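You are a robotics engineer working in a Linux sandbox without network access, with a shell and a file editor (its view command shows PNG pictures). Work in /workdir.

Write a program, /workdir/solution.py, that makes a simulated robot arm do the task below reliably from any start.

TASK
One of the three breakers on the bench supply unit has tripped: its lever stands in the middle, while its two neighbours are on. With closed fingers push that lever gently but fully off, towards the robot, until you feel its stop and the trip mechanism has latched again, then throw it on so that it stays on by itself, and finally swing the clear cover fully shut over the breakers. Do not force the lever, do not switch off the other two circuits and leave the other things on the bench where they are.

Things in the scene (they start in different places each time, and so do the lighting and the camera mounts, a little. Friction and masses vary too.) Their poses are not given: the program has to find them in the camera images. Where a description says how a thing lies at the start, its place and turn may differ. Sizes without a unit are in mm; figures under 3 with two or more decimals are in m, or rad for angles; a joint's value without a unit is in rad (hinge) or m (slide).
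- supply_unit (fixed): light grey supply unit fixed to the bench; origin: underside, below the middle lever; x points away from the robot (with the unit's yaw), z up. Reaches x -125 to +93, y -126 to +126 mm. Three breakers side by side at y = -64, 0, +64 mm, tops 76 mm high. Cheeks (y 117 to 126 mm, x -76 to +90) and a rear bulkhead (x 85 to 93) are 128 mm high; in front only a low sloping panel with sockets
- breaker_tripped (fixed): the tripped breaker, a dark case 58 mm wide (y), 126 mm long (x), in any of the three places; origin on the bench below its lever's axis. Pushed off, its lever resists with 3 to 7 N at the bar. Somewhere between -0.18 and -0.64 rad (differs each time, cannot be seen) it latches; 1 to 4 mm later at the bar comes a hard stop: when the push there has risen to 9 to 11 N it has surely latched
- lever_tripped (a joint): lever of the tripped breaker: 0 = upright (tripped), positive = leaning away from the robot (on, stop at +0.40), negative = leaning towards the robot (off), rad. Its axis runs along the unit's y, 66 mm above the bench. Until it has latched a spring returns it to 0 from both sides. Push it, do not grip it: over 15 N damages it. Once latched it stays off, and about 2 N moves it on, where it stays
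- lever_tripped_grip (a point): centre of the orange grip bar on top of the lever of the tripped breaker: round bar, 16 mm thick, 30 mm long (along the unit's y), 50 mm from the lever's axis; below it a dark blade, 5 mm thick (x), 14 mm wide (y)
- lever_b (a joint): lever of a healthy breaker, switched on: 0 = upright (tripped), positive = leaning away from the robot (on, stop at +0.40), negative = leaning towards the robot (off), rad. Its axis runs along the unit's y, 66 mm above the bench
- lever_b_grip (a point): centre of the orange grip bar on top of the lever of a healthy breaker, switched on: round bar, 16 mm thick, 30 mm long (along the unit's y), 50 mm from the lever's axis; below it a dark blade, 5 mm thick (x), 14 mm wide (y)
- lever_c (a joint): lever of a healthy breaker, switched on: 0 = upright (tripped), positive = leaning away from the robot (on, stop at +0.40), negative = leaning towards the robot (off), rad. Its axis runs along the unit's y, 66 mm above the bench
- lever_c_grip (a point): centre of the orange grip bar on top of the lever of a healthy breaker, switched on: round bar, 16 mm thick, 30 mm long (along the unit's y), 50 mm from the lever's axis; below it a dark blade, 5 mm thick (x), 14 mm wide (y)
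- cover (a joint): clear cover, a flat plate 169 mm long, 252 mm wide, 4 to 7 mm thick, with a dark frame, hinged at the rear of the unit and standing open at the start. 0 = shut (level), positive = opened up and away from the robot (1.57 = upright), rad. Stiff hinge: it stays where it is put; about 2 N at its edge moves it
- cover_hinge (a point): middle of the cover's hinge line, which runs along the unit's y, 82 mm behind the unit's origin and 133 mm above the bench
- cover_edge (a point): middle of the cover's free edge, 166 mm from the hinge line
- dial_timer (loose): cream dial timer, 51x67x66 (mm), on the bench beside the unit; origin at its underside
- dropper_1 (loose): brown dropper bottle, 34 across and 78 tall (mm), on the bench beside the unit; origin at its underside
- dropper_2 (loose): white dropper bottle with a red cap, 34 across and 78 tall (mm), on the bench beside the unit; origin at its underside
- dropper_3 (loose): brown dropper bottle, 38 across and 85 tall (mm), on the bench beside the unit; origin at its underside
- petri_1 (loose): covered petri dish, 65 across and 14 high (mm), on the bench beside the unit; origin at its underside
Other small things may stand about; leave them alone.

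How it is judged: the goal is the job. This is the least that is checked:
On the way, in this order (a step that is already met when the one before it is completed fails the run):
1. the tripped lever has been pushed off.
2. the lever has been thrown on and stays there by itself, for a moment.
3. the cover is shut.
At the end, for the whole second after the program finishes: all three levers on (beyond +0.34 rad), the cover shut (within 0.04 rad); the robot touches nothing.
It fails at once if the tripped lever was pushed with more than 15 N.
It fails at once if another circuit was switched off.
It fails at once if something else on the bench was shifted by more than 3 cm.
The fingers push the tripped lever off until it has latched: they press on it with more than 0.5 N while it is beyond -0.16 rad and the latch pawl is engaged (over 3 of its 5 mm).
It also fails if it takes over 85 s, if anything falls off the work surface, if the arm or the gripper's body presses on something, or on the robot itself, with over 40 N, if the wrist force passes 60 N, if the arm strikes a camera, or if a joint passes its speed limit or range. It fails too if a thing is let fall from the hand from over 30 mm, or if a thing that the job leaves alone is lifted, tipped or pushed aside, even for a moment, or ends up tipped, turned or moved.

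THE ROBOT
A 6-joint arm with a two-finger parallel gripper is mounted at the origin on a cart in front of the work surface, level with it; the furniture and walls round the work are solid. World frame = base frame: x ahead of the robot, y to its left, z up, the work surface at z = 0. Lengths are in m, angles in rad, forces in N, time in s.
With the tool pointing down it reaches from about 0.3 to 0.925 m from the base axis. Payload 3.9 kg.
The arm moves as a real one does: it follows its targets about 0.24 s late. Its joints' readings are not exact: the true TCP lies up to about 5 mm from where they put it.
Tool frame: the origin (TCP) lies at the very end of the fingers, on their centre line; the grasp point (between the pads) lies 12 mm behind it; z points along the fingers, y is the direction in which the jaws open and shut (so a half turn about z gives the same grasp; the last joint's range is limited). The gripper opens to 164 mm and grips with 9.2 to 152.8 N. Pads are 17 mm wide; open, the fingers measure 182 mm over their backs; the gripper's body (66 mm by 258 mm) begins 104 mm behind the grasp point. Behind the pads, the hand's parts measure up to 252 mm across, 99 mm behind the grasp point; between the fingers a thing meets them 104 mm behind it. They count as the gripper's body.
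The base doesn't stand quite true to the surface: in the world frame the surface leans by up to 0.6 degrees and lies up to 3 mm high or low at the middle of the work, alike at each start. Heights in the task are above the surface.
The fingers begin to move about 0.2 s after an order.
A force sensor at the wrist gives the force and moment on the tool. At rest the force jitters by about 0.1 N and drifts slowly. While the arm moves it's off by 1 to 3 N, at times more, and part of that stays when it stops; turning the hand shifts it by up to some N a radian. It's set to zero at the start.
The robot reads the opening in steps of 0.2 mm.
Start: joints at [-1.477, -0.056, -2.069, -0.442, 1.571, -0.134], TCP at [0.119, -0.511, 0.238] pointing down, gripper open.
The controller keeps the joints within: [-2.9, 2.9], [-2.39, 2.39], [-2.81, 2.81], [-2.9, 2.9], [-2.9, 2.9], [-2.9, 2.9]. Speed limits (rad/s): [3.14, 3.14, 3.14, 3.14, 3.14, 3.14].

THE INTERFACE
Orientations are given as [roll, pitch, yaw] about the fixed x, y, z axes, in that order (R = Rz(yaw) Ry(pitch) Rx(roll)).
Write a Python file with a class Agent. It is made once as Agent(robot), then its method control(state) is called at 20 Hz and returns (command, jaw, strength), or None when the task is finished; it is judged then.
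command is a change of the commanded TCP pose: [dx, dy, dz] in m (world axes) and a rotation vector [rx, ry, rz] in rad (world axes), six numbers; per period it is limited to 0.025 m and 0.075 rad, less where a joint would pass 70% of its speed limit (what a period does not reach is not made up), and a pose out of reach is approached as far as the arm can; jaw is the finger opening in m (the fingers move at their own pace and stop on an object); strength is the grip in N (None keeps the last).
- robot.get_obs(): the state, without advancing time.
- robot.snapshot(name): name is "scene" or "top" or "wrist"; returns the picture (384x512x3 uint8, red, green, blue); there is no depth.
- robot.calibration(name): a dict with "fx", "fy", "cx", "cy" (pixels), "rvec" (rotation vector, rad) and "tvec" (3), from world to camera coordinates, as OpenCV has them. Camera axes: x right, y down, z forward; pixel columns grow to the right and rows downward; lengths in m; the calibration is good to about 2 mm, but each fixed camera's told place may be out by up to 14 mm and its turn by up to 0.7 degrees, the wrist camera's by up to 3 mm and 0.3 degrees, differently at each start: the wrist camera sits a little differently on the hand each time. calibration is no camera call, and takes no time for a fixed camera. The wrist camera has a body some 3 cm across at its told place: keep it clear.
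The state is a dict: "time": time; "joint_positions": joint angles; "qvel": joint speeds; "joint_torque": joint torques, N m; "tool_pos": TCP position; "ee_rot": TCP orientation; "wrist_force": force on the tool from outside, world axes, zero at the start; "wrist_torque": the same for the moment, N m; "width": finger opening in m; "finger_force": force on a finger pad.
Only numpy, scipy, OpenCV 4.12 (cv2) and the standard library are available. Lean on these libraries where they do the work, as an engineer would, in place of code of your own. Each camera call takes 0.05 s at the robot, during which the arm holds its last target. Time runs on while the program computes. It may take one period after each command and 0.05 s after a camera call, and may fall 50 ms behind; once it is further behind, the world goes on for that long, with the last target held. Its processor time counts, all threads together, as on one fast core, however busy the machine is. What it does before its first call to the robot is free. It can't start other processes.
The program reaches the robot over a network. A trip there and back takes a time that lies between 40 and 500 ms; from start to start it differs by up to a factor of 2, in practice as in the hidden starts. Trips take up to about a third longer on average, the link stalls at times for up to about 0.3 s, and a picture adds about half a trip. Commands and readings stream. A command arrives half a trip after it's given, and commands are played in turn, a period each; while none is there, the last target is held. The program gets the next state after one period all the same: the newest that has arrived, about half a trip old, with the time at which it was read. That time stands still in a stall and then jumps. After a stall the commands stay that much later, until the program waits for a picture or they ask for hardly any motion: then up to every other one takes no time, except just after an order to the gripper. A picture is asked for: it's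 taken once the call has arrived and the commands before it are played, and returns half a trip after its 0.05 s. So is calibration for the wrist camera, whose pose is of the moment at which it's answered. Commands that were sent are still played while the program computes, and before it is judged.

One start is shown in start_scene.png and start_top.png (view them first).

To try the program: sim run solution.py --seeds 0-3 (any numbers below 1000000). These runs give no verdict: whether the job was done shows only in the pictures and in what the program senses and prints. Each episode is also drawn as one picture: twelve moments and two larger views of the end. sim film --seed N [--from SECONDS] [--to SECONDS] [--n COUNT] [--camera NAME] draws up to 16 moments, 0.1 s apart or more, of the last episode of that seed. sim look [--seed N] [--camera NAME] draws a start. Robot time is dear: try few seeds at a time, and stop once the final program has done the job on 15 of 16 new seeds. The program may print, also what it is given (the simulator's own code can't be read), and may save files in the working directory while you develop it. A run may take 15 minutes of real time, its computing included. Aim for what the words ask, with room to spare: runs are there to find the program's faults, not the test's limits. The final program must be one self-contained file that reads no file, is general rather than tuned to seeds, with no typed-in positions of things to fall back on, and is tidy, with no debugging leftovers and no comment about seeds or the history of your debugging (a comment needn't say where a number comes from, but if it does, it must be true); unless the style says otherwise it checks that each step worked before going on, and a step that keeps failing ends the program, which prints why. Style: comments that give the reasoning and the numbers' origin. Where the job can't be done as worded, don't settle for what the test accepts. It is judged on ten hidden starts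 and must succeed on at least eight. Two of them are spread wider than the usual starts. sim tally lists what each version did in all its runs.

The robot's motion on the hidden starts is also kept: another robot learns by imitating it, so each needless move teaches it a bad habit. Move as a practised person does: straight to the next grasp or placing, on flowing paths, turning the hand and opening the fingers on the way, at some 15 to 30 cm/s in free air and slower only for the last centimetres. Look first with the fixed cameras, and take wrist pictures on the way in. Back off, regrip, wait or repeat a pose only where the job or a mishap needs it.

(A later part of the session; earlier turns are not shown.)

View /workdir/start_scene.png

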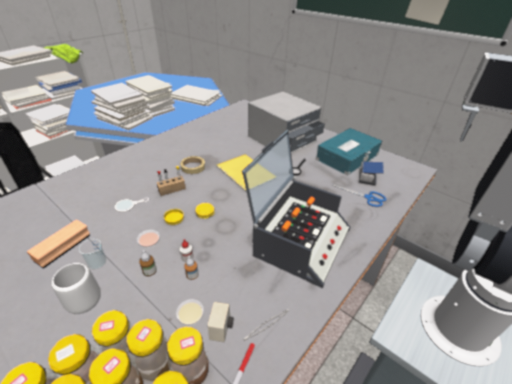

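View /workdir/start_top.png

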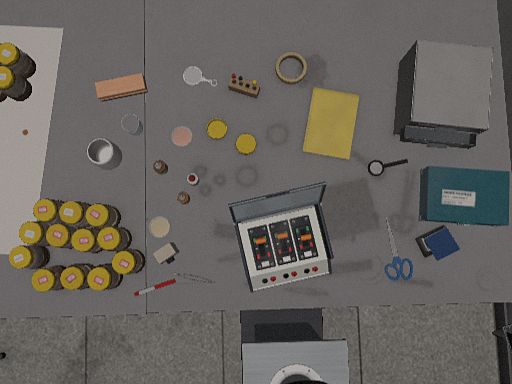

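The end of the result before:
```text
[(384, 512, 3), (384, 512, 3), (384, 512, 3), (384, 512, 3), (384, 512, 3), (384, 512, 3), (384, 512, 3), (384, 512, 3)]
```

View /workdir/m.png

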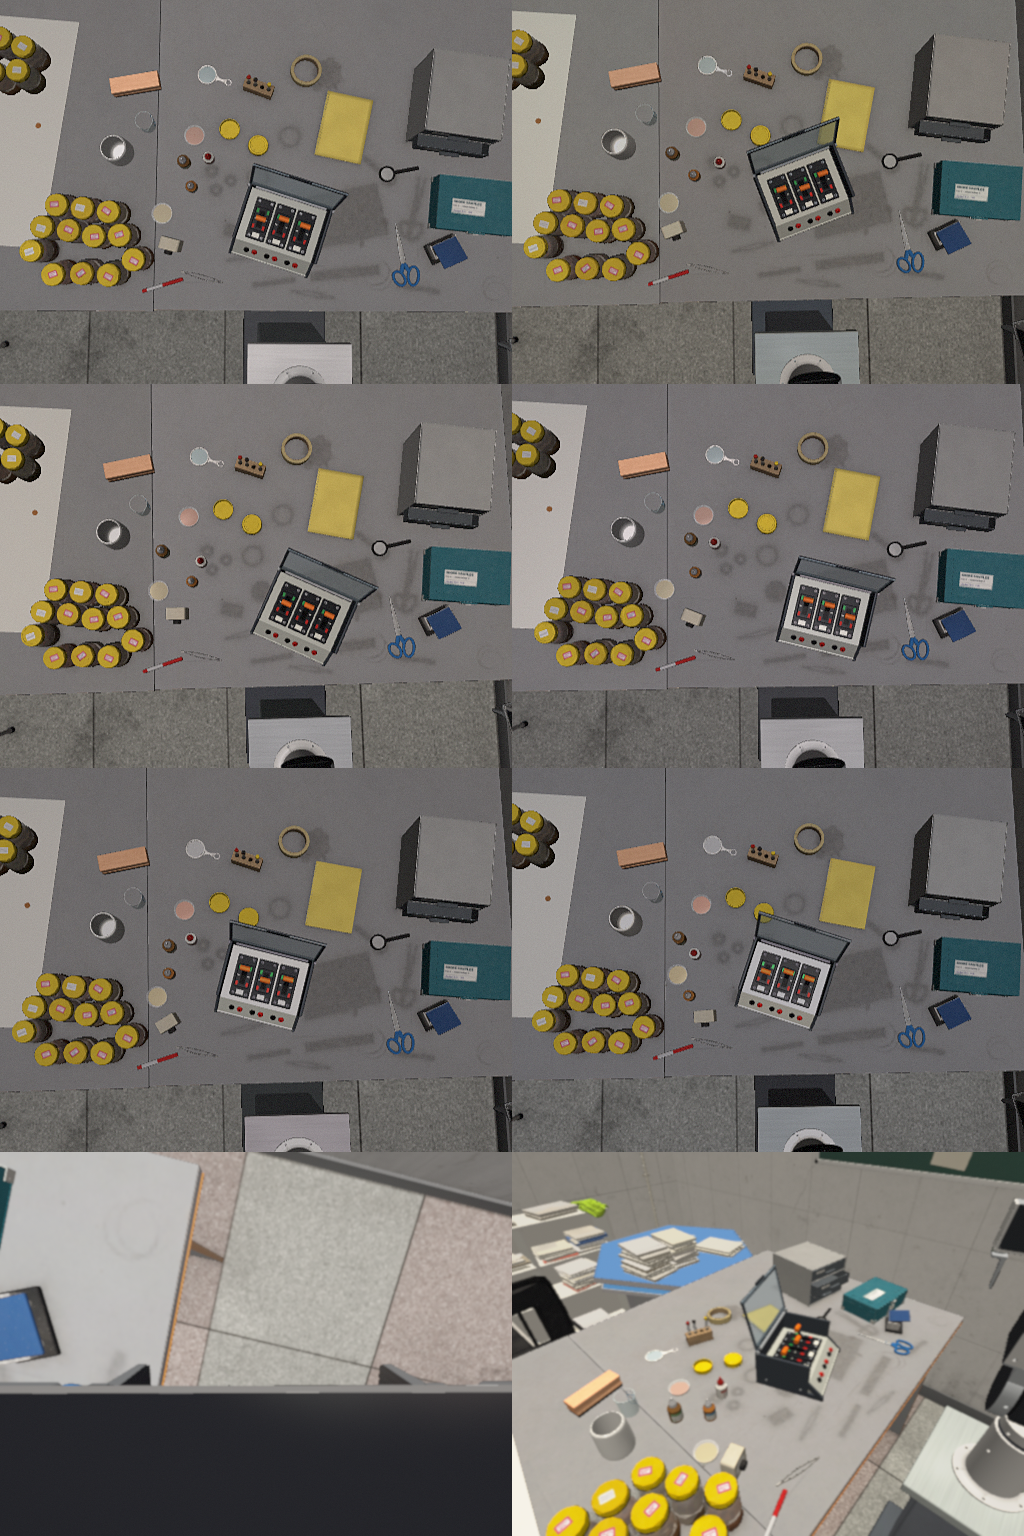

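```bash
cd /workdir; mkdir -p d; cat > probe0.py <<'E'
import numpy as np, cv2, pickle, os, time
class Agent:
    def __init__(s, robot):
        s.r=robot
    def control(s, st):
        D={'st':st}
        for n in ('top','scene','wrist'):
            D[n]=(s.r.snapshot(n), s.r.calibration(n))
            c=D[n][1]; R=cv2.Rodrigues(np.array(c['rvec'],float))[0]
            print(n, s.r.get_obs()['time'], c, -R.T@np.array(c['tvec']), R.round(3))
        print(st)
        k=len([f for f in os.listdir('d') if f.startswith('p0_')])
        pickle.dump(D,open('d/p0_%d.pkl'%int(abs(D['top'][1]['tvec'][0])*1e7),'wb'))
        return None
E
sim run probe0.py --seeds 0-5; ls -lat d
```

```text
seed 0: ran (2.62 s)
  peaks (forces smoothed over 0.04 s; joint_speed as a share of its limit): {'wrist_N': 0.03, 'joint_speed': 0.0}
  printed:
    top 0.25 {'fx': 479.98483157332714, 'fy': 479.98483157332714, 'cx': 250.5847754109753, 'cy': 198.87561184238373, 'rvec': array([ 2.17895672, -2.18558221,  0.08267849]), 'tvec': array([0.15390731, 0.59538887, 1.45760923])} [0.48306985 0.15149661 1.49883033] [[-0.003 -1.    -0.001]
     [-0.997  0.003 -0.076]
     [ 0.076  0.    -0.997]]
    scene 0.625 {'fx': 308.4758404489001, 'fy': 308.4758404489001, 'cx': 254.28571032545008, 'cy': 192.3939024674155, 'rvec': array([ 0.84696635, -2.45983327,  1.15475481]), 'tvec': array([0.50142805, 0.29177337, 0.75431181])} [0.13734825 0.61643692 0.71182096] [[-0.783 -0.621 -0.015]
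     [-0.385  0.505 -0.773]
     [ 0.488 -0.599 -0.635]]
    wrist 1.225 {'fx': 333.8963922933166, 'fy': 333.8963922933166, 'cx': 256.6507219217692, 'cy': 191.2475206742765, 'rvec': array([-0.35326856,  3.08443633,  0.30613117]), 'tvec': array([0.00801329, 0.48759609, 0.57930751])} [ 0.14136277 -0.5748503   0.47220234] [[-0.974 -0.226 -0.001]
     [-0.222  0.955  0.197]
     [-0.044  0.192 -0.981]]
    {'time': 0.0, 'joint_positions': array([-1.47721478, -0.05624067, -2.06952039, -0.44137311,  1.57079546,
           -0.13423077]), 'qvel': array([ 0.0014485 , -0.00157387, -0.00279203, -0.00116272, -0.00252045,
            0.00030845]), 'joint_torque': array([ 2.24268757e-01, -3.15164784e+01,  2.95480823e+01, -7.80960135e+00,
            2.87842841e-02,  4.08064810e-03]), 'tool_pos': array([ 0.11850247, -0.51104091,  0.23803591]), 'ee_rot': array([-3.14144493e+00,  1.10041539e-03, -1.34298393e+00]), 'wrist_force': array([0., 0., 0.]), 'wrist_torque': array([-3.44680031e-05, -4.84975816e-04,  2.93366915e-04]), 'finger_force': 0.0, 'width': 0.164016}
seed 1: ran (2.16 s)
  peaks (forces smoothed over 0.04 s; joint_speed as a share of its limit): {'wrist_N': 0.03, 'joint_speed': 0.0}
  printed:
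    top 0.1667 {'fx': 479.98483157332714, 'fy': 479.98483157332714, 'cx': 250.5847754109753, 'cy': 198.87561184238373, 'rvec': array([ 2.17344973, -2.21523086,  0.05644605]), 'tvec': array([0.15491844, 0.54723886, 1.46122376])} [0.4728543  0.14384426 1.48807346] [[-0.019 -1.    -0.001]
     [-0.998  0.019 -0.052]
     [ 0.052  0.    -0.999]]
    scene 0.3667 {'fx': 308.4758404489001, 'fy': 308.4758404489001, 'cx': 254.28571032545008, 'cy': 192.3939024674155, 'rvec': array([ 0.92499341, -2.41919218,  1.14578258]), 'tvec': array([0.54390296, 0.31243692, 0.73250866])} [0.15693451 0.63716716 0.70668647] [[-0.744 -0.668 -0.002]
     [-0.422  0.472 -0.774]
     [ 0.518 -0.575 -0.633]]
    wrist 0.775 {'fx': 333.8963922933166, 'fy': 333.8963922933166, 'cx': 256.6507219217692, 'cy': 191.2475206742765, 'rvec': array([-0.35326898,  3.0844364 ,  0.30613111]), 'tvec': array([0.00801135, 0.48759549, 0.57930936])} [ 0.1413609  -0.57485047  0.4722043 ] [[-0.974 -0.226 -0.001]
     [-0.222  0.955  0.197]
     [-0.044  0.192 -0.981]]
    {'time': 0.0, 'joint_positions': array([-1.47720044, -0.05622753, -2.06954038, -0.44138738,  1.57079951,
           -0.13419285]), 'qvel': array([-6.45238466e-04, -9.79292303e-05, -2.34547598e-03, -2.86227165e-05,
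            3.30576172e-03,  2.95026928e-03]), 'joint_torque': array([ 2.26445073e-01, -3.15296386e+01,  2.95530494e+01, -7.80811095e+00,
            3.98743051e-02,  9.41202661e-03]), 'tool_pos': array([ 0.11851054, -0.51103386,  0.23802138]), 'ee_rot': array([-3.14143843e+00,  1.11856971e-03, -1.34300751e+00]), 'wrist_force': array([0., 0., 0.]), 'wrist_torque': array([0.00562115, 0.00374721, 0.00211811]), 'finger_force': 0.0, 'width': 0.164016}
seed 2: ran (2.23 s)
  peaks (forces smoothed over 0.04 s; joint_speed as a share of its limit): {'wrist_N': 0.03, 'joint_speed': 0.0}
  printed:
    top 0.25 {'fx': 479.98483157332714, 'fy': 479.98483157332714, 'cx': 250.5847754109753, 'cy': 198.87561184238373, 'rvec': array([ 2.14422132, -2.21184199,  0.07575137]), 'tvec': array([0.16029764, 0.57828541, 1.48440742])} [0.46648121 0.13242947 1.52592019] [[-0.031 -0.999 -0.009]
     [-0.997  0.031 -0.077]
     [ 0.077  0.007 -0.997]]
    scene 0.4833 {'fx': 308.4758404489001, 'fy': 308.4758404489001, 'cx': 254.28571032545008, 'cy': 192.3939024674155, 'rvec': array([ 0.91162482, -2.4399594 ,  1.14672637]), 'tvec': array([0.50402406, 0.30295753, 0.75263191])} [0.13012603 0.6225816  0.71255714] [[-0.756 -0.655  0.003]
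     [-0.42   0.482 -0.769]
     [ 0.502 -0.583 -0.639]]
    wrist 0.8667 {'fx': 333.8963922933166, 'fy': 333.8963922933166, 'cx': 256.6507219217692, 'cy': 191.2475206742765, 'rvec': array([-0.35326861,  3.08443639,  0.30613128]), 'tvec': array([0.00800736, 0.48759312, 0.57931188])} [ 0.1413565  -0.57484968  0.47220716] [[-0.974 -0.226 -0.001]
     [-0.222  0.955  0.197]
     [-0.044  0.192 -0.981]]
    {'time': 0.0, 'joint_positions': array([-1.47718115, -0.05622704, -2.06953116, -0.44137445,  1.57078391,
           -0.13418135]), 'qvel': array([-0.00102281, -0.00198828,  0.00216537,  0.00118979,  0.00183869,
           -0.00191784]), 'joint_torque': array([ 2.24304810e-01, -3.15384850e+01,  2.95476901e+01, -7.80980142e+00,
            2.96949236e-02, -7.16289013e-03]), 'tool_pos': array([ 0.11851568, -0.51103227,  0.23802326]), 'ee_rot': array([-3.14145334e+00,  1.12482333e-03, -1.34299971e+00]), 'wrist_force': array([0., 0., 0.]), 'wrist_torque': array([-8.62909607e-05,  8.16629629e-04,  6.15815056e-04]), 'finger_force': 0.0, 'width': 0.164016}
seed 3: ran (2.49 s)
  peaks (forces smoothed over 0.04 s; joint_speed as a share of its limit): {'wrist_N': 0.03, 'joint_speed': 0.0}
  printed:
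    top 0.2333 {'fx': 479.98483157332714, 'fy': 479.98483157332714, 'cx': 250.5847754109753, 'cy': 198.87561184238373, 'rvec': array([ 2.17753653, -2.20426212,  0.06539719]), 'tvec': array([0.13918032, 0.56909097, 1.48756746])} [0.48073887 0.13251302 1.51902043] [[-0.012 -1.    -0.001]
     [-0.998  0.012 -0.06 ]
     [ 0.06  -0.    -0.998]]
    scene 0.5333 {'fx': 308.4758404489001, 'fy': 308.4758404489001, 'cx': 254.28571032545008, 'cy': 192.3939024674155, 'rvec': array([ 0.95359495, -2.42199524,  1.16381912]), 'tvec': array([0.51600683, 0.328978  , 0.75158017])} [0.14232545 0.63605631 0.71731316] [[-0.739 -0.673  0.024]
     [-0.439  0.455 -0.775]
     [ 0.51  -0.583 -0.632]]
    wrist 1.1083 {'fx': 333.8963922933166, 'fy': 333.8963922933166, 'cx': 256.6507219217692, 'cy': 191.2475206742765, 'rvec': array([-0.35326892,  3.08443645,  0.30613151]), 'tvec': array([0.00801148, 0.48759467, 0.57930831])} [ 0.14136075 -0.57484959  0.47220329] [[-0.974 -0.226 -0.001]
     [-0.222  0.955  0.197]
     [-0.044  0.192 -0.981]]
    {'time': 0.0, 'joint_positions': array([-1.47719505, -0.05622962, -2.06954548, -0.44137608,  1.5708188 ,
           -0.1342004 ]), 'qvel': array([-0.00152142,  0.00088112,  0.00057134,  0.00179249, -0.00059402,
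           -0.00120683]), 'joint_torque': array([ 2.15905117e-01, -3.15533479e+01,  2.95454291e+01, -7.79854216e+00,
            3.44307454e-02, -1.37291115e-03]), 'tool_pos': array([ 0.11851863, -0.51102698,  0.23801718]), 'ee_rot': array([-3.14141739e+00,  1.13017102e-03, -1.34299456e+00]), 'wrist_force': array([0., 0., 0.]), 'wrist_torque': array([-0.00442522,  0.00069311,  0.00337345]), 'finger_force': 0.0, 'width': 0.164016}
seed 4: ran (2.62 s)
  peaks (forces smoothed over 0.04 s; joint_speed as a share of its limit): {'wrist_N': 0.03, 'joint_speed': 0.0}
  printed:
    top 0.275 {'fx': 479.98483157332714, 'fy': 479.98483157332714, 'cx': 250.5847754109753, 'cy': 198.87561184238373, 'rvec': array([ 2.14113275, -2.2229741 ,  0.09101996]), 'tvec': array([0.15654478, 0.58723847, 1.43917311])} [0.47631606 0.14189254 1.48106855] [[-0.038 -0.999  0.002]
     [-0.996  0.037 -0.08 ]
     [ 0.08  -0.005 -0.997]]
    scene 0.6917 {'fx': 308.4758404489001, 'fy': 308.4758404489001, 'cx': 254.28571032545008, 'cy': 192.3939024674155, 'rvec': array([ 0.91843076, -2.45110759,  1.1536629 ]), 'tvec': array([0.52021959, 0.31794549, 0.77904252])} [0.14759752 0.64506305 0.73534593] [[-0.759 -0.651  0.016]
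     [-0.428  0.479 -0.767]
     [ 0.492 -0.589 -0.642]]
    wrist 1.2167 {'fx': 333.8963922933166, 'fy': 333.8963922933166, 'cx': 256.6507219217692, 'cy': 191.2475206742765, 'rvec': array([-0.3532689 ,  3.0844365 ,  0.30613111]), 'tvec': array([0.008012  , 0.48759625, 0.57930952])} [ 0.14136164 -0.5748511   0.47220432] [[-0.974 -0.226 -0.001]
     [-0.222  0.955  0.197]
     [-0.044  0.192 -0.981]]
    {'time': 0.0, 'joint_positions': array([-1.47719707, -0.05622692, -2.06953521, -0.44136458,  1.5708025 ,
           -0.13420138]), 'qvel': array([-3.96443965e-04,  8.53060263e-05, -6.21193461e-04, -1.25408804e-03,
           -1.39333114e-03,  1.02866476e-03]), 'joint_torque': array([ 2.22554590e-01, -3.15462718e+01,  2.95453842e+01, -7.80582157e+00,
            2.07197145e-02, -5.42556556e-03]), 'tool_pos': array([ 0.11851274, -0.51102877,  0.23801881]), 'ee_rot': array([-3.14143302e+00,  1.13623379e-03, -1.34299560e+00]), 'wrist_force': array([0., 0., 0.]), 'wrist_torque': array([ 0.000785  , -0.00146821,  0.0068705 ]), 'finger_force': 0.0, 'width': 0.164016}
seed 5: ran (2.6 s)
  peaks (forces smoothed over 0.04 s; joint_speed as a share of its limit): {'wrist_N': 0.03, 'joint_speed': 0.0}
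  printed:
    top 0.4083 {'fx': 479.98483157332714, 'fy': 479.98483157332714, 'cx': 250.5847754109753, 'cy': 198.87561184238373, 'rvec': array([ 2.1492746 , -2.20504597,  0.09741212]), 'tvec': array([0.1506499 , 0.57983424, 1.46995961])} [0.45252355 0.13995108 1.51503153] [[-0.026 -1.     0.001]
     [-0.996  0.025 -0.088]
     [ 0.088 -0.003 -0.996]]
    scene 0.725 {'fx': 308.4758404489001, 'fy': 308.4758404489001, 'cx': 254.28571032545008, 'cy': 192.3939024674155, 'rvec': array([ 0.91438613, -2.387362  ,  1.1935522 ]), 'tvec': array([0.54186778, 0.33727533, 0.73575419])} [0.14616904 0.64952741 0.71095592] [[-0.744 -0.668  0.001]
     [-0.401  0.446 -0.8  ]
     [ 0.534 -0.596 -0.6  ]]
    wrist 1.2083 {'fx': 333.8963922933166, 'fy': 333.8963922933166, 'cx': 256.6507219217692, 'cy': 191.2475206742765, 'rvec': array([-0.3532689 ,  3.0844365 ,  0.30613111]), 'tvec': array([0.00800849, 0.48759344, 0.57931063])} [ 0.14135764 -0.57484942  0.47220596] [[-0.974 -0.226 -0.001]
     [-0.222  0.955  0.197]
     [-0.044  0.192 -0.981]]
    {'time': 0.0, 'joint_positions': array([-1.47719397, -0.05624213, -2.06953894, -0.44139794,  1.57080522,
           -0.13421939]), 'qvel': array([ 0.00075718,  0.00256373, -0.00123609, -0.00260495,  0.00093725,
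            0.00026085]), 'joint_torque': array([ 2.23547283e-01, -3.15646654e+01,  2.95353321e+01, -7.80119595e+00,
            1.80261371e-02,  4.73861646e-03]), 'tool_pos': array([ 0.118516  , -0.51103731,  0.2380321 ]), 'ee_rot': array([-3.14143630e+00,  1.09144159e-03, -1.34297450e+00]), 'wrist_force': array([0., 0., 0.]), 'wrist_torque': array([-0.0066121 , -0.00232555, -0.0005641 ]), 'finger_force': 0.0, 'width': 0.164016}
6 run
total 10400
-rw-r--r-- 1 agent agent 1770909 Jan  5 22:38 p0_1506499.pkl
drwxr-xr-x 2 agent agent    4096 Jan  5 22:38 .
-rw-r--r-- 1 agent agent 1770909 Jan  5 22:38 p0_1565447.pkl
-rw-r--r-- 1 agent agent 1770909 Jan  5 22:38 p0_1539073.pkl
-rw-r--r-- 1 agent agent 1770909 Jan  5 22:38 p0_1602976.pkl
-rw-r--r-- 1 agent agent 1770909 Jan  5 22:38 p0_1391803.pkl
-rw-r--r-- 1 agent agent 1770909 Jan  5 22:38 p0_1549184.pkl
drwxr-xr-x 4 agent agent    4096 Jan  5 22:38 ..
```

```bash
cd /workdir; cd d; mv p0_1539073.pkl s0.pkl; mv p0_1549184.pkl s1.pkl; mv p0_1602976.pkl s2.pkl; mv p0_1391803.pkl s3.pkl; mv p0_1565447.pkl s4.pkl; mv p0_1506499.pkl s5.pkl; cd ..; cat > v.py <<'E'
import pickle,cv2,numpy as np
from scipy.spatial.transform import Rotation as Ro
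rows=[]
for n in ('top','scene'):
  T=[]
  for s in range(6):
    D=pickle.load(open(f'd/s{s}.pkl','rb')); im,c=D[n]
    K=np.array([[c['fx'],0,c['cx']],[0,c['fy'],c['cy']],[0,0,1]])
    u,v=cv2.projectPoints(np.array([[.55,0.02,.12]]),c['rvec'],c['tvec'],K,None)[0].ravel().astype(int)
    T.append(cv2.resize(im[v-85:v+85,u-85:u+85,::-1],None,fx=3,fy=3,interpolation=cv2.INTER_CUBIC))
  cv2.imwrite(n+'.png',np.vstack([np.hstack(T[:3]),np.hstack(T[3:])]))
c=D['wrist'][1];st=D['st']
R=cv2.Rodrigues(c['rvec'])[0];Rt=Ro.from_euler('xyz',st['ee_rot']).as_matrix()
print(Rt.T@(-R.T@c['tvec']-st['tool_pos']),Rt.T@R.T)
E
python3 v.py
```

View /workdir/top.png

View /workdir/scene.png

```text
[ 0.06706654 -0.0078757  -0.23424597] [[ 1.97216813e-04 -9.80716862e-01 -1.95433873e-01]
 [ 9.99999909e-01  2.67573759e-04 -3.33602880e-04]
 [ 3.79462946e-04 -1.95433789e-01  9.80716825e-01]]
```

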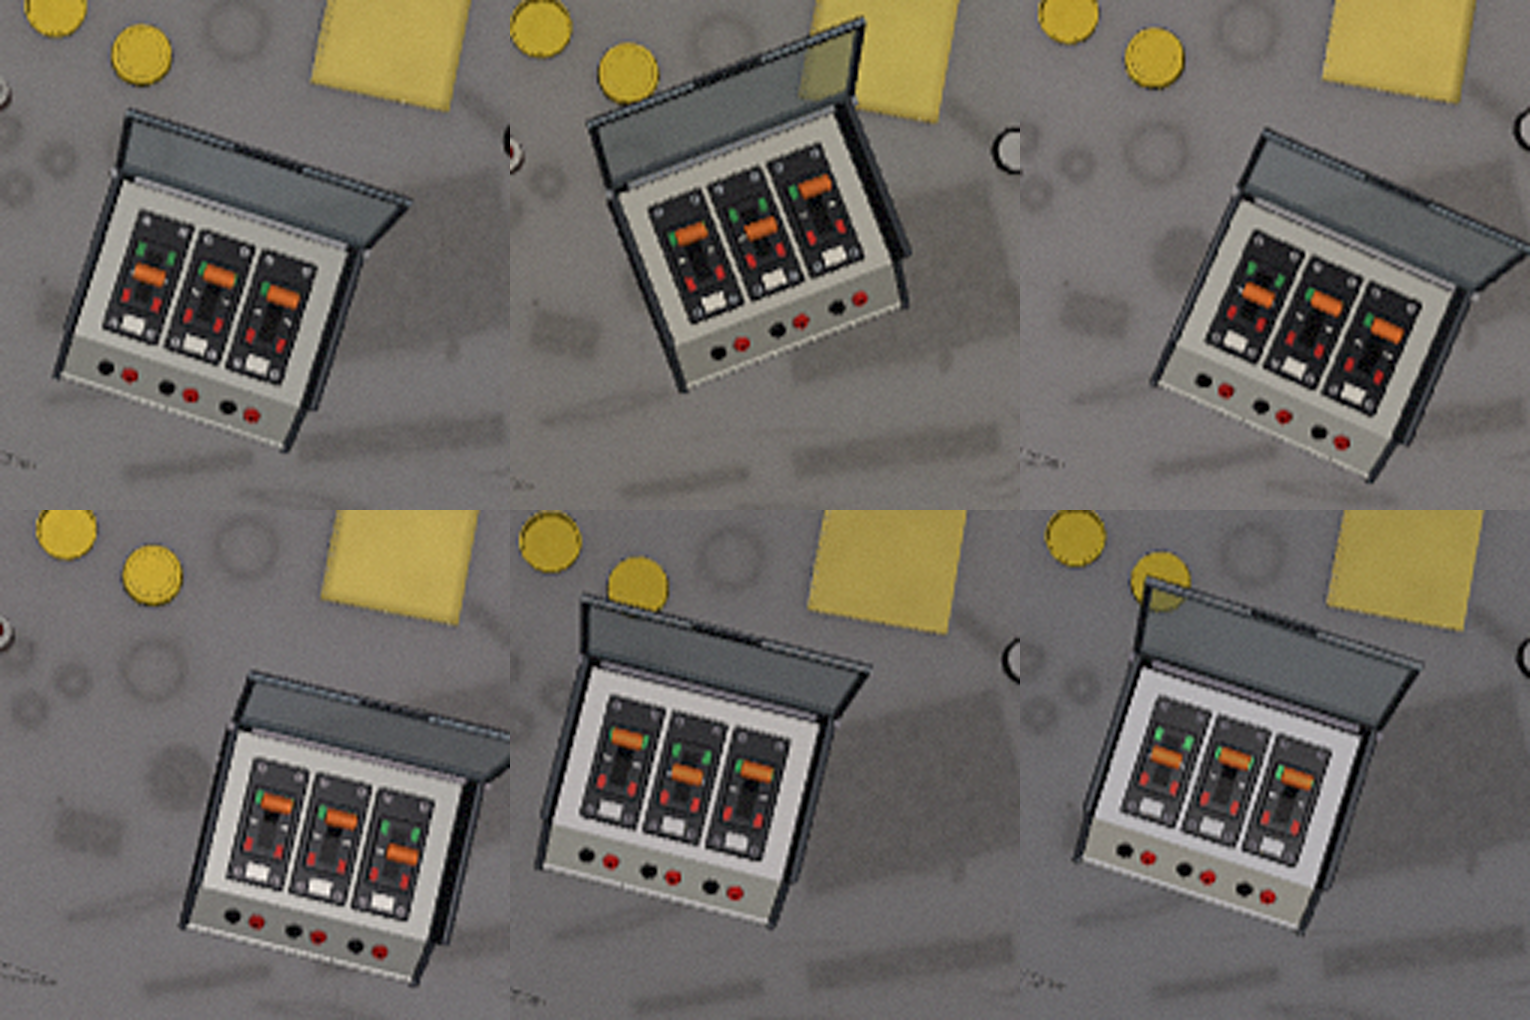

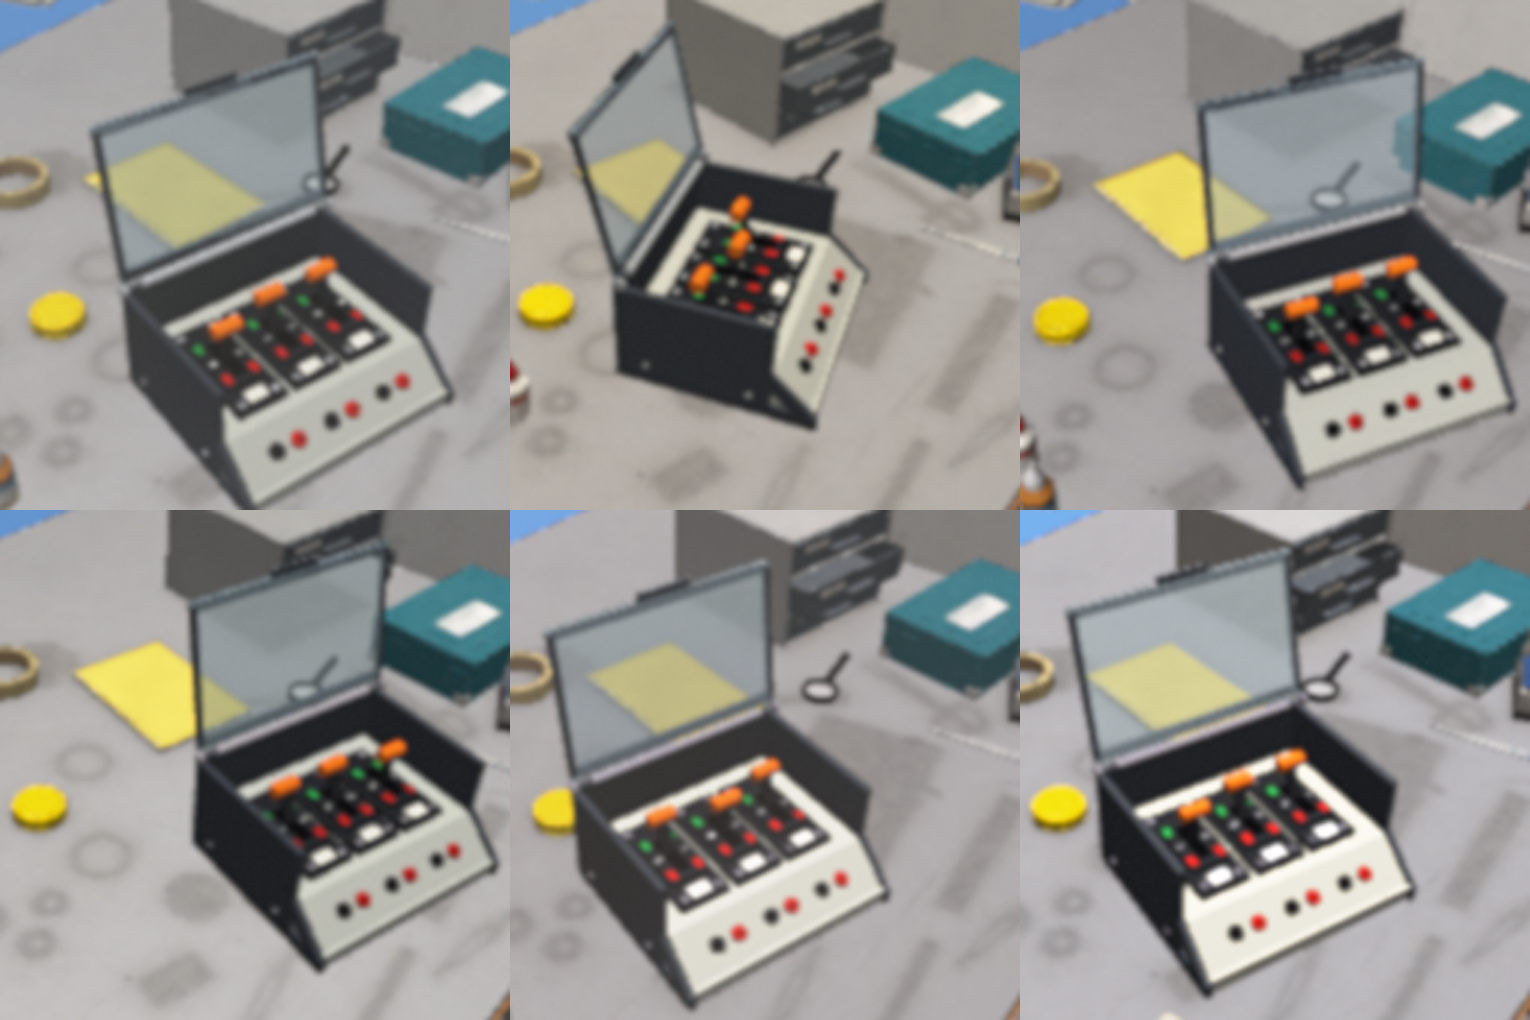

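```bash
cd /workdir; cat > v2.py <<'E'
import pickle,cv2,numpy as np
for s in range(6):
  D=pickle.load(open(f'd/s{s}.pkl','rb'))
  for n in ('top','scene'):
    im,c=D[n]
    h=cv2.cvtColor(im,cv2.COLOR_RGB2HSV)
    m=cv2.inRange(h,(7,140,90),(19,255,255))
    k,l,st,ce=cv2.connectedComponentsWithStats(m)
    R=cv2.Rodrigues(c['rvec'])[0];o=-R.T@c['tvec']
    for i in range(1,k):
      if st[i,4]<10: continue
      d=R.T@np.array([(ce[i,0]-c['cx'])/c['fx'],(ce[i,1]-c['cy'])/c['fy'],1]);p=o+d*(.114-o[2])/d[2]
      print(s,n,st[i,4],p.round(4),np.median(h[l==i],0))
E
python3 v2.py
```

```text
0 top 16 [0.8069 0.7746 0.114 ] [ 13. 166. 133.]
0 top 44 [0.6265 0.3253 0.114 ] [ 14.  177.  106.5]
0 top 59 [0.5325 0.1239 0.114 ] [ 11. 199. 179.]
0 top 57 [0.5311 0.0571 0.114 ] [ 11. 200. 180.]
0 top 59 [ 0.5113 -0.0044  0.114 ] [ 11. 201. 176.]
0 scene 48 [ 0.4938 -0.0085  0.114 ] [ 11.  186.5 203.5]
0 scene 48 [0.5127 0.0544 0.114 ] [ 11.  188.5 203.5]
0 scene 61 [0.518  0.1158 0.114 ] [ 11. 189. 203.]
0 scene 27 [0.5614 0.3653 0.114 ] [ 14. 149. 167.]
0 scene 16 [0.4757 0.5792 0.114 ] [ 15.5 156.5 220. ]
0 scene 22 [0.475 0.598 0.114] [ 16.  158.  219.5]
1 top 17 [0.7841 0.7901 0.114 ] [ 14. 169. 128.]
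1 top 56 [ 0.6175 -0.0287  0.114 ] [ 11.  204.  177.5]
1 top 44 [0.6176 0.341  0.114 ] [ 14. 180. 112.]
1 top 57 [0.5781 0.0238 0.114 ] [ 11. 202. 170.]
1 top 56 [0.5739 0.0909 0.114 ] [ 11.  203.  170.5]
1 scene 50 [ 0.6267 -0.0361  0.114 ] [ 12.  207.5 171.5]
1 scene 58 [0.59   0.0139 0.114 ] [ 12.  214.5 166.5]
1 scene 60 [0.5848 0.0817 0.114 ] [ 12.  213.5 178. ]
1 scene 52 [0.6422 0.4322 0.114 ] [ 15.  164.5 127. ]
1 scene 51 [0.5803 0.3754 0.114 ] [ 14. 179. 161.]
1 scene 17 [0.4872 0.5876 0.114 ] [ 17. 163. 232.]
1 scene 15 [0.4745 0.5994 0.114 ] [ 17. 165. 234.]
1 scene 14 [0.571  0.7036 0.114 ] [ 17.5 169.5 231.5]
1 scene 21 [0.5725 0.7229 0.114 ] [ 15. 156. 231.]
1 scene 28 [0.5052 0.6648 0.114 ] [ 17. 170. 230.]
2 top 14 [0.8083 0.7824 0.114 ] [ 13. 176. 131.]
2 top 38 [0.5872 0.3185 0.114 ] [ 14.  174.  110.5]
2 top 59 [0.5138 0.0397 0.114 ] [ 11. 203. 185.]
2 top 57 [ 0.5029 -0.0267  0.114 ] [ 11. 202. 189.]
2 top 59 [ 0.475  -0.0846  0.114 ] [ 11. 202. 186.]
2 scene 56 [ 0.4508 -0.0609  0.114 ] [ 11.  202.5 215. ]
2 scene 52 [ 0.478  -0.0019  0.114 ] [ 12.  206.5 225. ]
2 scene 62 [0.4903 0.0567 0.114 ] [ 12. 212. 216.]
2 scene 63 [0.6027 0.452  0.114 ] [ 15. 162. 119.]
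2 scene 49 [0.5161 0.3724 0.114 ] [ 14. 178. 164.]
2 scene 11 [0.4777 0.5458 0.114 ] [ 17. 163. 219.]
2 scene 38 [0.469  0.6048 0.114 ] [ 16. 164. 216.]
2 scene 15 [0.5596 0.7148 0.114 ] [ 15. 160. 216.]
2 scene 10 [0.4931 0.6692 0.114 ] [ 16.  171.5 213.5]
3 top 16 [0.7932 0.7619 0.114 ] [ 13.  167.5 128. ]
3 top 30 [0.5957 0.3289 0.114 ] [ 14.  179.  109.5]
3 top 53 [5.147e-01 5.000e-04 1.140e-01] [ 10. 199. 179.]
3 top 53 [ 0.4986 -0.0624  0.114 ] [ 10. 199. 182.]
3 top 55 [ 0.464  -0.1201  0.114 ] [ 10. 200. 177.]
3 scene 58 [ 0.4695 -0.1113  0.114 ] [ 11.  214.  178.5]
3 scene 47 [ 0.4998 -0.0429  0.114 ] [ 11. 206. 201.]
3 scene 50 [0.515 0.019 0.114] [ 11.  207.  201.5]
3 scene 45 [0.646  0.4045 0.114 ] [ 16. 159. 123.]
3 scene 52 [0.552  0.3935 0.114 ] [ 15.  177.5 159. ]
3 scene 11 [0.4906 0.5175 0.114 ] [ 17. 165. 224.]
3 scene 18 [0.4725 0.604  0.114 ] [ 17.  160.5 224. ]
3 scene 13 [0.5705 0.708  0.114 ] [ 17. 169. 223.]
3 scene 15 [0.5043 0.6685 0.114 ] [ 16. 160. 222.]
3 scene 10 [0.5646 0.7307 0.114 ] [ 16.  164.  221.5]
4 top 16 [0.7889 0.7731 0.114 ] [ 13. 165. 117.]
4 top 54 [0.5831 0.1518 0.114 ] [ 12.  197.  177.5]
4 top 42 [0.5765 0.3693 0.114 ] [ 14.  178.5 112.5]
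4 top 54 [0.5476 0.0303 0.114 ] [ 12.  196.5 175.5]
4 top 55 [0.5471 0.0964 0.114 ] [ 12. 198. 175.]
4 scene 41 [0.5551 0.0167 0.114 ] [ 11. 185. 214.]
4 scene 58 [0.5555 0.0831 0.114 ] [ 11.  188.5 210. ]
4 scene 40 [0.5881 0.1459 0.114 ] [ 11. 186. 227.]
4 scene 22 [0.6121 0.4091 0.114 ] [ 14. 141. 144.]
4 scene 52 [0.5347 0.4104 0.114 ] [ 14.  162.5 180. ]
4 scene 12 [0.5706 0.7275 0.114 ] [ 16.5 148.5 241. ]
5 top 14 [0.7962 0.7687 0.114 ] [ 13.  170.  112.5]
5 top 54 [0.5638 0.1286 0.114 ] [ 12.  199.5 175. ]
5 top 57 [0.5603 0.0618 0.114 ] [ 12. 195. 174.]
5 top 54 [0.5391 0.0016 0.114 ] [ 12.  197.5 177. ]
5 top 44 [0.4976 0.3541 0.114 ] [ 14.  177.5 109. ]
5 scene 49 [ 0.5496 -0.0067  0.114 ] [ 13. 200. 216.]
5 scene 42 [0.5676 0.061  0.114 ] [ 12.  207.  229.5]
5 scene 58 [0.5727 0.1223 0.114 ] [ 12.  206.5 224.5]
5 scene 59 [0.6217 0.4274 0.114 ] [ 15. 159. 145.]
5 scene 68 [0.4607 0.4005 0.114 ] [ 15.  178.  183.5]
```

```bash
cd /workdir; cat > probe1.py <<'E'
import numpy as np, cv2, pickle
from scipy.spatial.transform import Rotation as Ro
class Agent:
    def __init__(s, robot):
        s.r=robot; s.g=None; s.log=[]; s.pics=[]
    def move(s,p,R,T):
        p0,R0=s.p.copy(),s.R; rv=(R*R0.inv()).as_rotvec(); n=int(T*20); u0=0
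        for i in range(1,n+1):
            t=i/n;u=t*t*(3-2*t)
            yield np.r_[(p-p0)*(u-u0),rv*(u-u0)]; u0=u
        s.p,s.R=p,R
    def run(s):
        s.p=s.st['tool_pos'];s.R=Ro.from_euler('xyz',s.st['ee_rot'])
        U=Ro.from_euler('z',-.311);o=np.array([.503,.06,0])
        ori=lambda t:U*Ro.from_euler('xyz',[np.pi,-t,0])
        for p,t,T in [((-.06,0.0,.22),.3,3.5),((-.03,.064,.18),.3,.7),((-.1,-.03,.16),.15,.9)]:
            yield from s.move(o+U.apply(p),ori(t),T)
            for i in range(12): yield np.zeros(6)
            s.pics.append((s.r.snapshot('wrist'),s.r.calibration('wrist'),s.r.get_obs()))
        s.pics.append((s.r.snapshot('scene'),s.r.calibration('scene'),s.r.get_obs()))
        pickle.dump((s.log,s.pics),open('d/p1.pkl','wb'))
    def control(s, st):
        s.st=st
        if s.g is None: s.g=s.run()
        c=next(s.g,None)
        s.log.append((st,c))
        return None if c is None else (c,0.,40.)
E
sim run probe1.py --seeds 0; python3 -c "
import pickle,cv2,numpy as np
L,P=pickle.load(open('d/p1.pkl','rb'))
I=[cv2.resize(p[0][:,:,::-1],None,fx=2,fy=2,interpolation=cv2.INTER_CUBIC) for p in P]
cv2.imwrite('m.png',np.vstack([np.hstack(I[:2]),np.hstack(I[2:])]))
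p=L[0][0]['tool_pos'].copy()
np.set_printoptions(precision=3,suppress=True,linewidth=200)
for i,(s,c) in enumerate(L):
  p=p+c[:3]
  if i%3==0: print(i,s['time'],p,((s['tool_pos']-p)*1e3).round(1),s['wrist_force'].round(2),s['joint_positions'],s['width'])
"
```

View /workdir/m.png

```text
seed 0: ran (10.3 s)
  peaks (forces smoothed over 0.04 s; joint_speed as a share of its limit): {'wrist_N': 1.05, 'joint_speed': 0.28}
seed 0 drawn, picture: /workdir/pics/film_7_0.png
1 run
0 0.0 [ 0.119 -0.511  0.238] [-0.2 -0.4  0. ] [0. 0. 0.] [-1.477 -0.056 -2.07  -0.441  1.571 -0.134] 0.164016
3 0.0333 [ 0.122 -0.505  0.238] [-3.1 -5.6  0.2] [ 0.25  0.05 -0.05] [-1.477 -0.056 -2.07  -0.441  1.571 -0.134] 0.164016
6 0.2 [ 0.128 -0.495  0.238] [ -9.1 -16.5   0.5] [-0.26 -0.08 -0.32] [-1.477 -0.056 -2.07  -0.441  1.571 -0.134] 0.164016
9 0.3333 [ 0.137 -0.478  0.237] [-18.  -32.3   1.4] [-0.45 -0.52  0.06] [-1.477 -0.058 -2.07  -0.441  1.571 -0.134] 0.163413
12 0.4917 [ 0.148 -0.458  0.236] [-27.3 -48.9   2. ] [-0.32 -0.22 -0.16] [-1.472 -0.068 -2.081 -0.444  1.572 -0.137] 0.144318
15 0.6333 [ 0.162 -0.433  0.236] [-36.4 -65.7   2.5] [-0.57 -0.28 -0.35] [-1.463 -0.086 -2.101 -0.449  1.575 -0.143] 0.12341400000000001
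18 0.8083 [ 0.178 -0.404  0.235] [-42.8 -77.9   3. ] [-0.87 -0.85 -0.1 ] [-1.444 -0.123 -2.139 -0.457  1.58  -0.152] 0.09728400000000001
21 0.925 [ 0.195 -0.373  0.234] [-52.1 -94.8   3.7] [-0.42 -0.66 -0.69] [-1.427 -0.157 -2.172 -0.463  1.585 -0.159] 0.079797
24 1.1083 [ 0.214 -0.339  0.233] [ -55.  -100.7    4.1] [-0.26 -0.1  -0.39] [-1.39  -0.221 -2.231 -0.471  1.593 -0.171] 0.052662
27 1.2583 [ 0.234 -0.304  0.232] [ -59.6 -109.3    4.5] [-0.67 -0.3  -0.06] [-1.35  -0.282 -2.283 -0.474  1.601 -0.177] 0.03015
30 1.375 [ 0.254 -0.267  0.231] [ -67.  -123.1    5.1] [-0.51  0.48 -0.95] [-1.312 -0.335 -2.325 -0.474  1.607 -0.179] 0.012864
33 1.525 [ 0.275 -0.229  0.229] [ -69.6 -129.     5.7] [-0.97  0.1   0.21] [-1.253 -0.406 -2.377 -0.472  1.614 -0.177] 0.000603
36 1.675 [ 0.296 -0.191  0.228] [ -71.3 -132.5    5.8] [-0.74 -0.6  -0.08] [-1.181 -0.478 -2.427 -0.467  1.62  -0.165] 0.000402
39 1.825 [ 0.317 -0.154  0.227] [ -71.8 -134.     5.8] [-0.45  0.02  0.12] [-1.095 -0.547 -2.471 -0.462  1.623 -0.14 ] 0.000402
42 2.0083 [ 0.337 -0.117  0.226] [ -66.8 -125.2    4.9] [ 0.08  0.36 -0.25] [-0.97  -0.618 -2.518 -0.462  1.623 -0.094] 0.000402
45 2.125 [ 0.357 -0.082  0.225] [ -71.6 -133.6    5. ] [-1.31 -0.07 -0.18] [-0.888 -0.649 -2.541 -0.47   1.62  -0.058] 0.000402
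48 2.3083 [ 0.375 -0.049  0.224] [ -65.8 -123.5    4.4] [-0.63  0.47  0.55] [-0.741 -0.676 -2.572 -0.5    1.608  0.013] 0.000402
51 2.4583 [ 0.392 -0.019  0.223] [ -62.7 -118.1    4.4] [-0.71  0.09 -0.56] [-0.61  -0.675 -2.592 -0.543  1.592  0.078] 0.000402
54 2.6083 [0.407 0.009 0.222] [ -58.4 -110.2    4.3] [-0.66 -0.24 -0.51] [-0.479 -0.651 -2.605 -0.599  1.573  0.145] 0.000402
57 2.7417 [0.42  0.032 0.221] [ -55.  -103.7    4.3] [-0.43  0.82 -1.2 ] [-0.369 -0.614 -2.612 -0.657  1.554  0.2  ] 0.000402
60 2.8917 [0.431 0.052 0.221] [-48.5 -91.1   3.7] [-0.51 -0.78  0.53] [-0.256 -0.56  -2.613 -0.725  1.533  0.254] 0.000402
63 3.0083 [0.439 0.066 0.22 ] [-45.  -82.4   2.5] [-1.68 -0.76 -0.3 ] [-0.179 -0.513 -2.611 -0.776  1.517  0.289] 0.000402
66 3.1667 [0.444 0.075 0.22 ] [-35.  -63.6   2. ] [-1.06  0.19 -0.87] [-0.089 -0.45  -2.601 -0.839  1.498  0.327] 0.000402
69 3.3 [0.446 0.078 0.22 ] [-25.9 -46.4   1.5] [-0.65 -0.09 -0.7 ] [-0.028 -0.402 -2.591 -0.883  1.485  0.35 ] 0.000402
72 3.5083 [0.446 0.078 0.22 ] [-12.6 -21.6   0.7] [-0.41  0.49 -0.97] [ 0.041 -0.34  -2.573 -0.934  1.468  0.374] 0.000402
75 3.6583 [0.446 0.078 0.22 ] [ -5.7 -10.1   0.7] [-0.84  0.02 -0.67] [ 0.072 -0.309 -2.562 -0.957  1.46   0.384] 0.000402
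78 3.7833 [0.446 0.078 0.22 ] [-2.5 -4.6  0.5] [-0.71 -0.29 -0.22] [ 0.087 -0.294 -2.557 -0.968  1.456  0.388] 0.000402
81 3.95 [0.446 0.078 0.22 ] [-0.8 -1.7  0.4] [-0.98 -0.04 -0.45] [ 0.094 -0.286 -2.554 -0.974  1.454  0.391] 0.000402
84 4.65 [0.452 0.084 0.215] [-5.6 -6.5  5.2] [-0.78 -0.02 -0.44] [ 0.097 -0.283 -2.552 -0.976  1.453  0.392] 0.000402
87 4.8167 [0.465 0.099 0.204] [-18.9 -20.8  16.2] [-0.97 -0.17 -0.5 ] [ 0.097 -0.283 -2.552 -0.976  1.453  0.392] 0.000402
90 4.9583 [0.48  0.115 0.192] [-33.4 -36.4  28.4] [-1.42 -0.58 -0.15] [ 0.099 -0.279 -2.552 -0.98   1.452  0.394] 0.000402
93 5.1167 [0.491 0.127 0.182] [-39.8 -43.6  34. ] [-1.84 -0.78 -0.08] [ 0.111 -0.25  -2.548 -1.004  1.449  0.405] 0.000402
96 5.2667 [0.494 0.13  0.18 ] [-33.  -36.5  28.6] [-0.83 -1.34  0.09] [ 0.134 -0.193 -2.538 -1.048  1.443  0.428] 0.000402
99 5.4083 [0.494 0.13  0.18 ] [-21.  -23.8  18.9] [-1.22  0.24 -0.8 ] [ 0.161 -0.122 -2.522 -1.099  1.436  0.454] 0.000402
102 5.5667 [0.494 0.13  0.18 ] [ -9.1 -10.7   8.6] [-0.61 -0.07 -0.46] [ 0.187 -0.052 -2.503 -1.146  1.429  0.479] 0.000402
105 5.675 [0.494 0.13  0.18 ] [-4.4 -5.3  4.2] [-0.04  0.15 -0.46] [ 0.198 -0.024 -2.495 -1.164  1.426  0.489] 0.000402
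108 5.8667 [0.493 0.13  0.18 ] [-0.2 -1.   1.6] [-0.67 -0.12 -0.27] [ 0.205 -0.005 -2.489 -1.177  1.424  0.496] 0.000402
111 6.6167 [0.482 0.122 0.177] [12.1  8.2  3. ] [-0.8   0.03 -0.37] [ 0.207  0.001 -2.487 -1.181  1.423  0.499] 0.000402
114 6.7583 [0.462 0.107 0.173] [32.1 22.5  7.2] [-0.87 -0.18 -0.26] [ 0.207  0.001 -2.487 -1.181  1.423  0.498] 0.000402
117 6.9167 [0.438 0.09  0.168] [54.2 37.9 12.4] [-0.63  0.39  0.33] [ 0.204 -0.004 -2.49  -1.178  1.425  0.496] 0.000402
120 7.0583 [0.417 0.075 0.164] [68.  47.9 15. ] [-0.42  0.54  0.06] [ 0.191 -0.026 -2.505 -1.161  1.435  0.484] 0.000402
123 7.2167 [0.402 0.064 0.161] [66.4 46.4 14.7] [-0.74  0.64 -0.32] [ 0.161 -0.072 -2.533 -1.123  1.453  0.458] 0.000402
126 7.3583 [0.399 0.062 0.16 ] [50.7 34.6 11.6] [-0.81 -0.45  0.12] [ 0.124 -0.128 -2.563 -1.073  1.473  0.424] 0.000402
129 7.4833 [0.399 0.062 0.16 ] [34.  22.6  8.2] [-0.93  0.03 -0.27] [ 0.089 -0.179 -2.587 -1.026  1.49   0.393] 0.000402
132 7.65 [0.399 0.062 0.16 ] [15.   9.3  4.1] [-1.81 -1.19 -0.31] [ 0.049 -0.237 -2.612 -0.968  1.508  0.355] 0.000402
135 7.8167 [0.399 0.062 0.16 ] [4.9 2.6 1.8] [-1.09 -0.39 -0.33] [ 0.026 -0.268 -2.624 -0.935  1.518  0.333] 0.000402
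```

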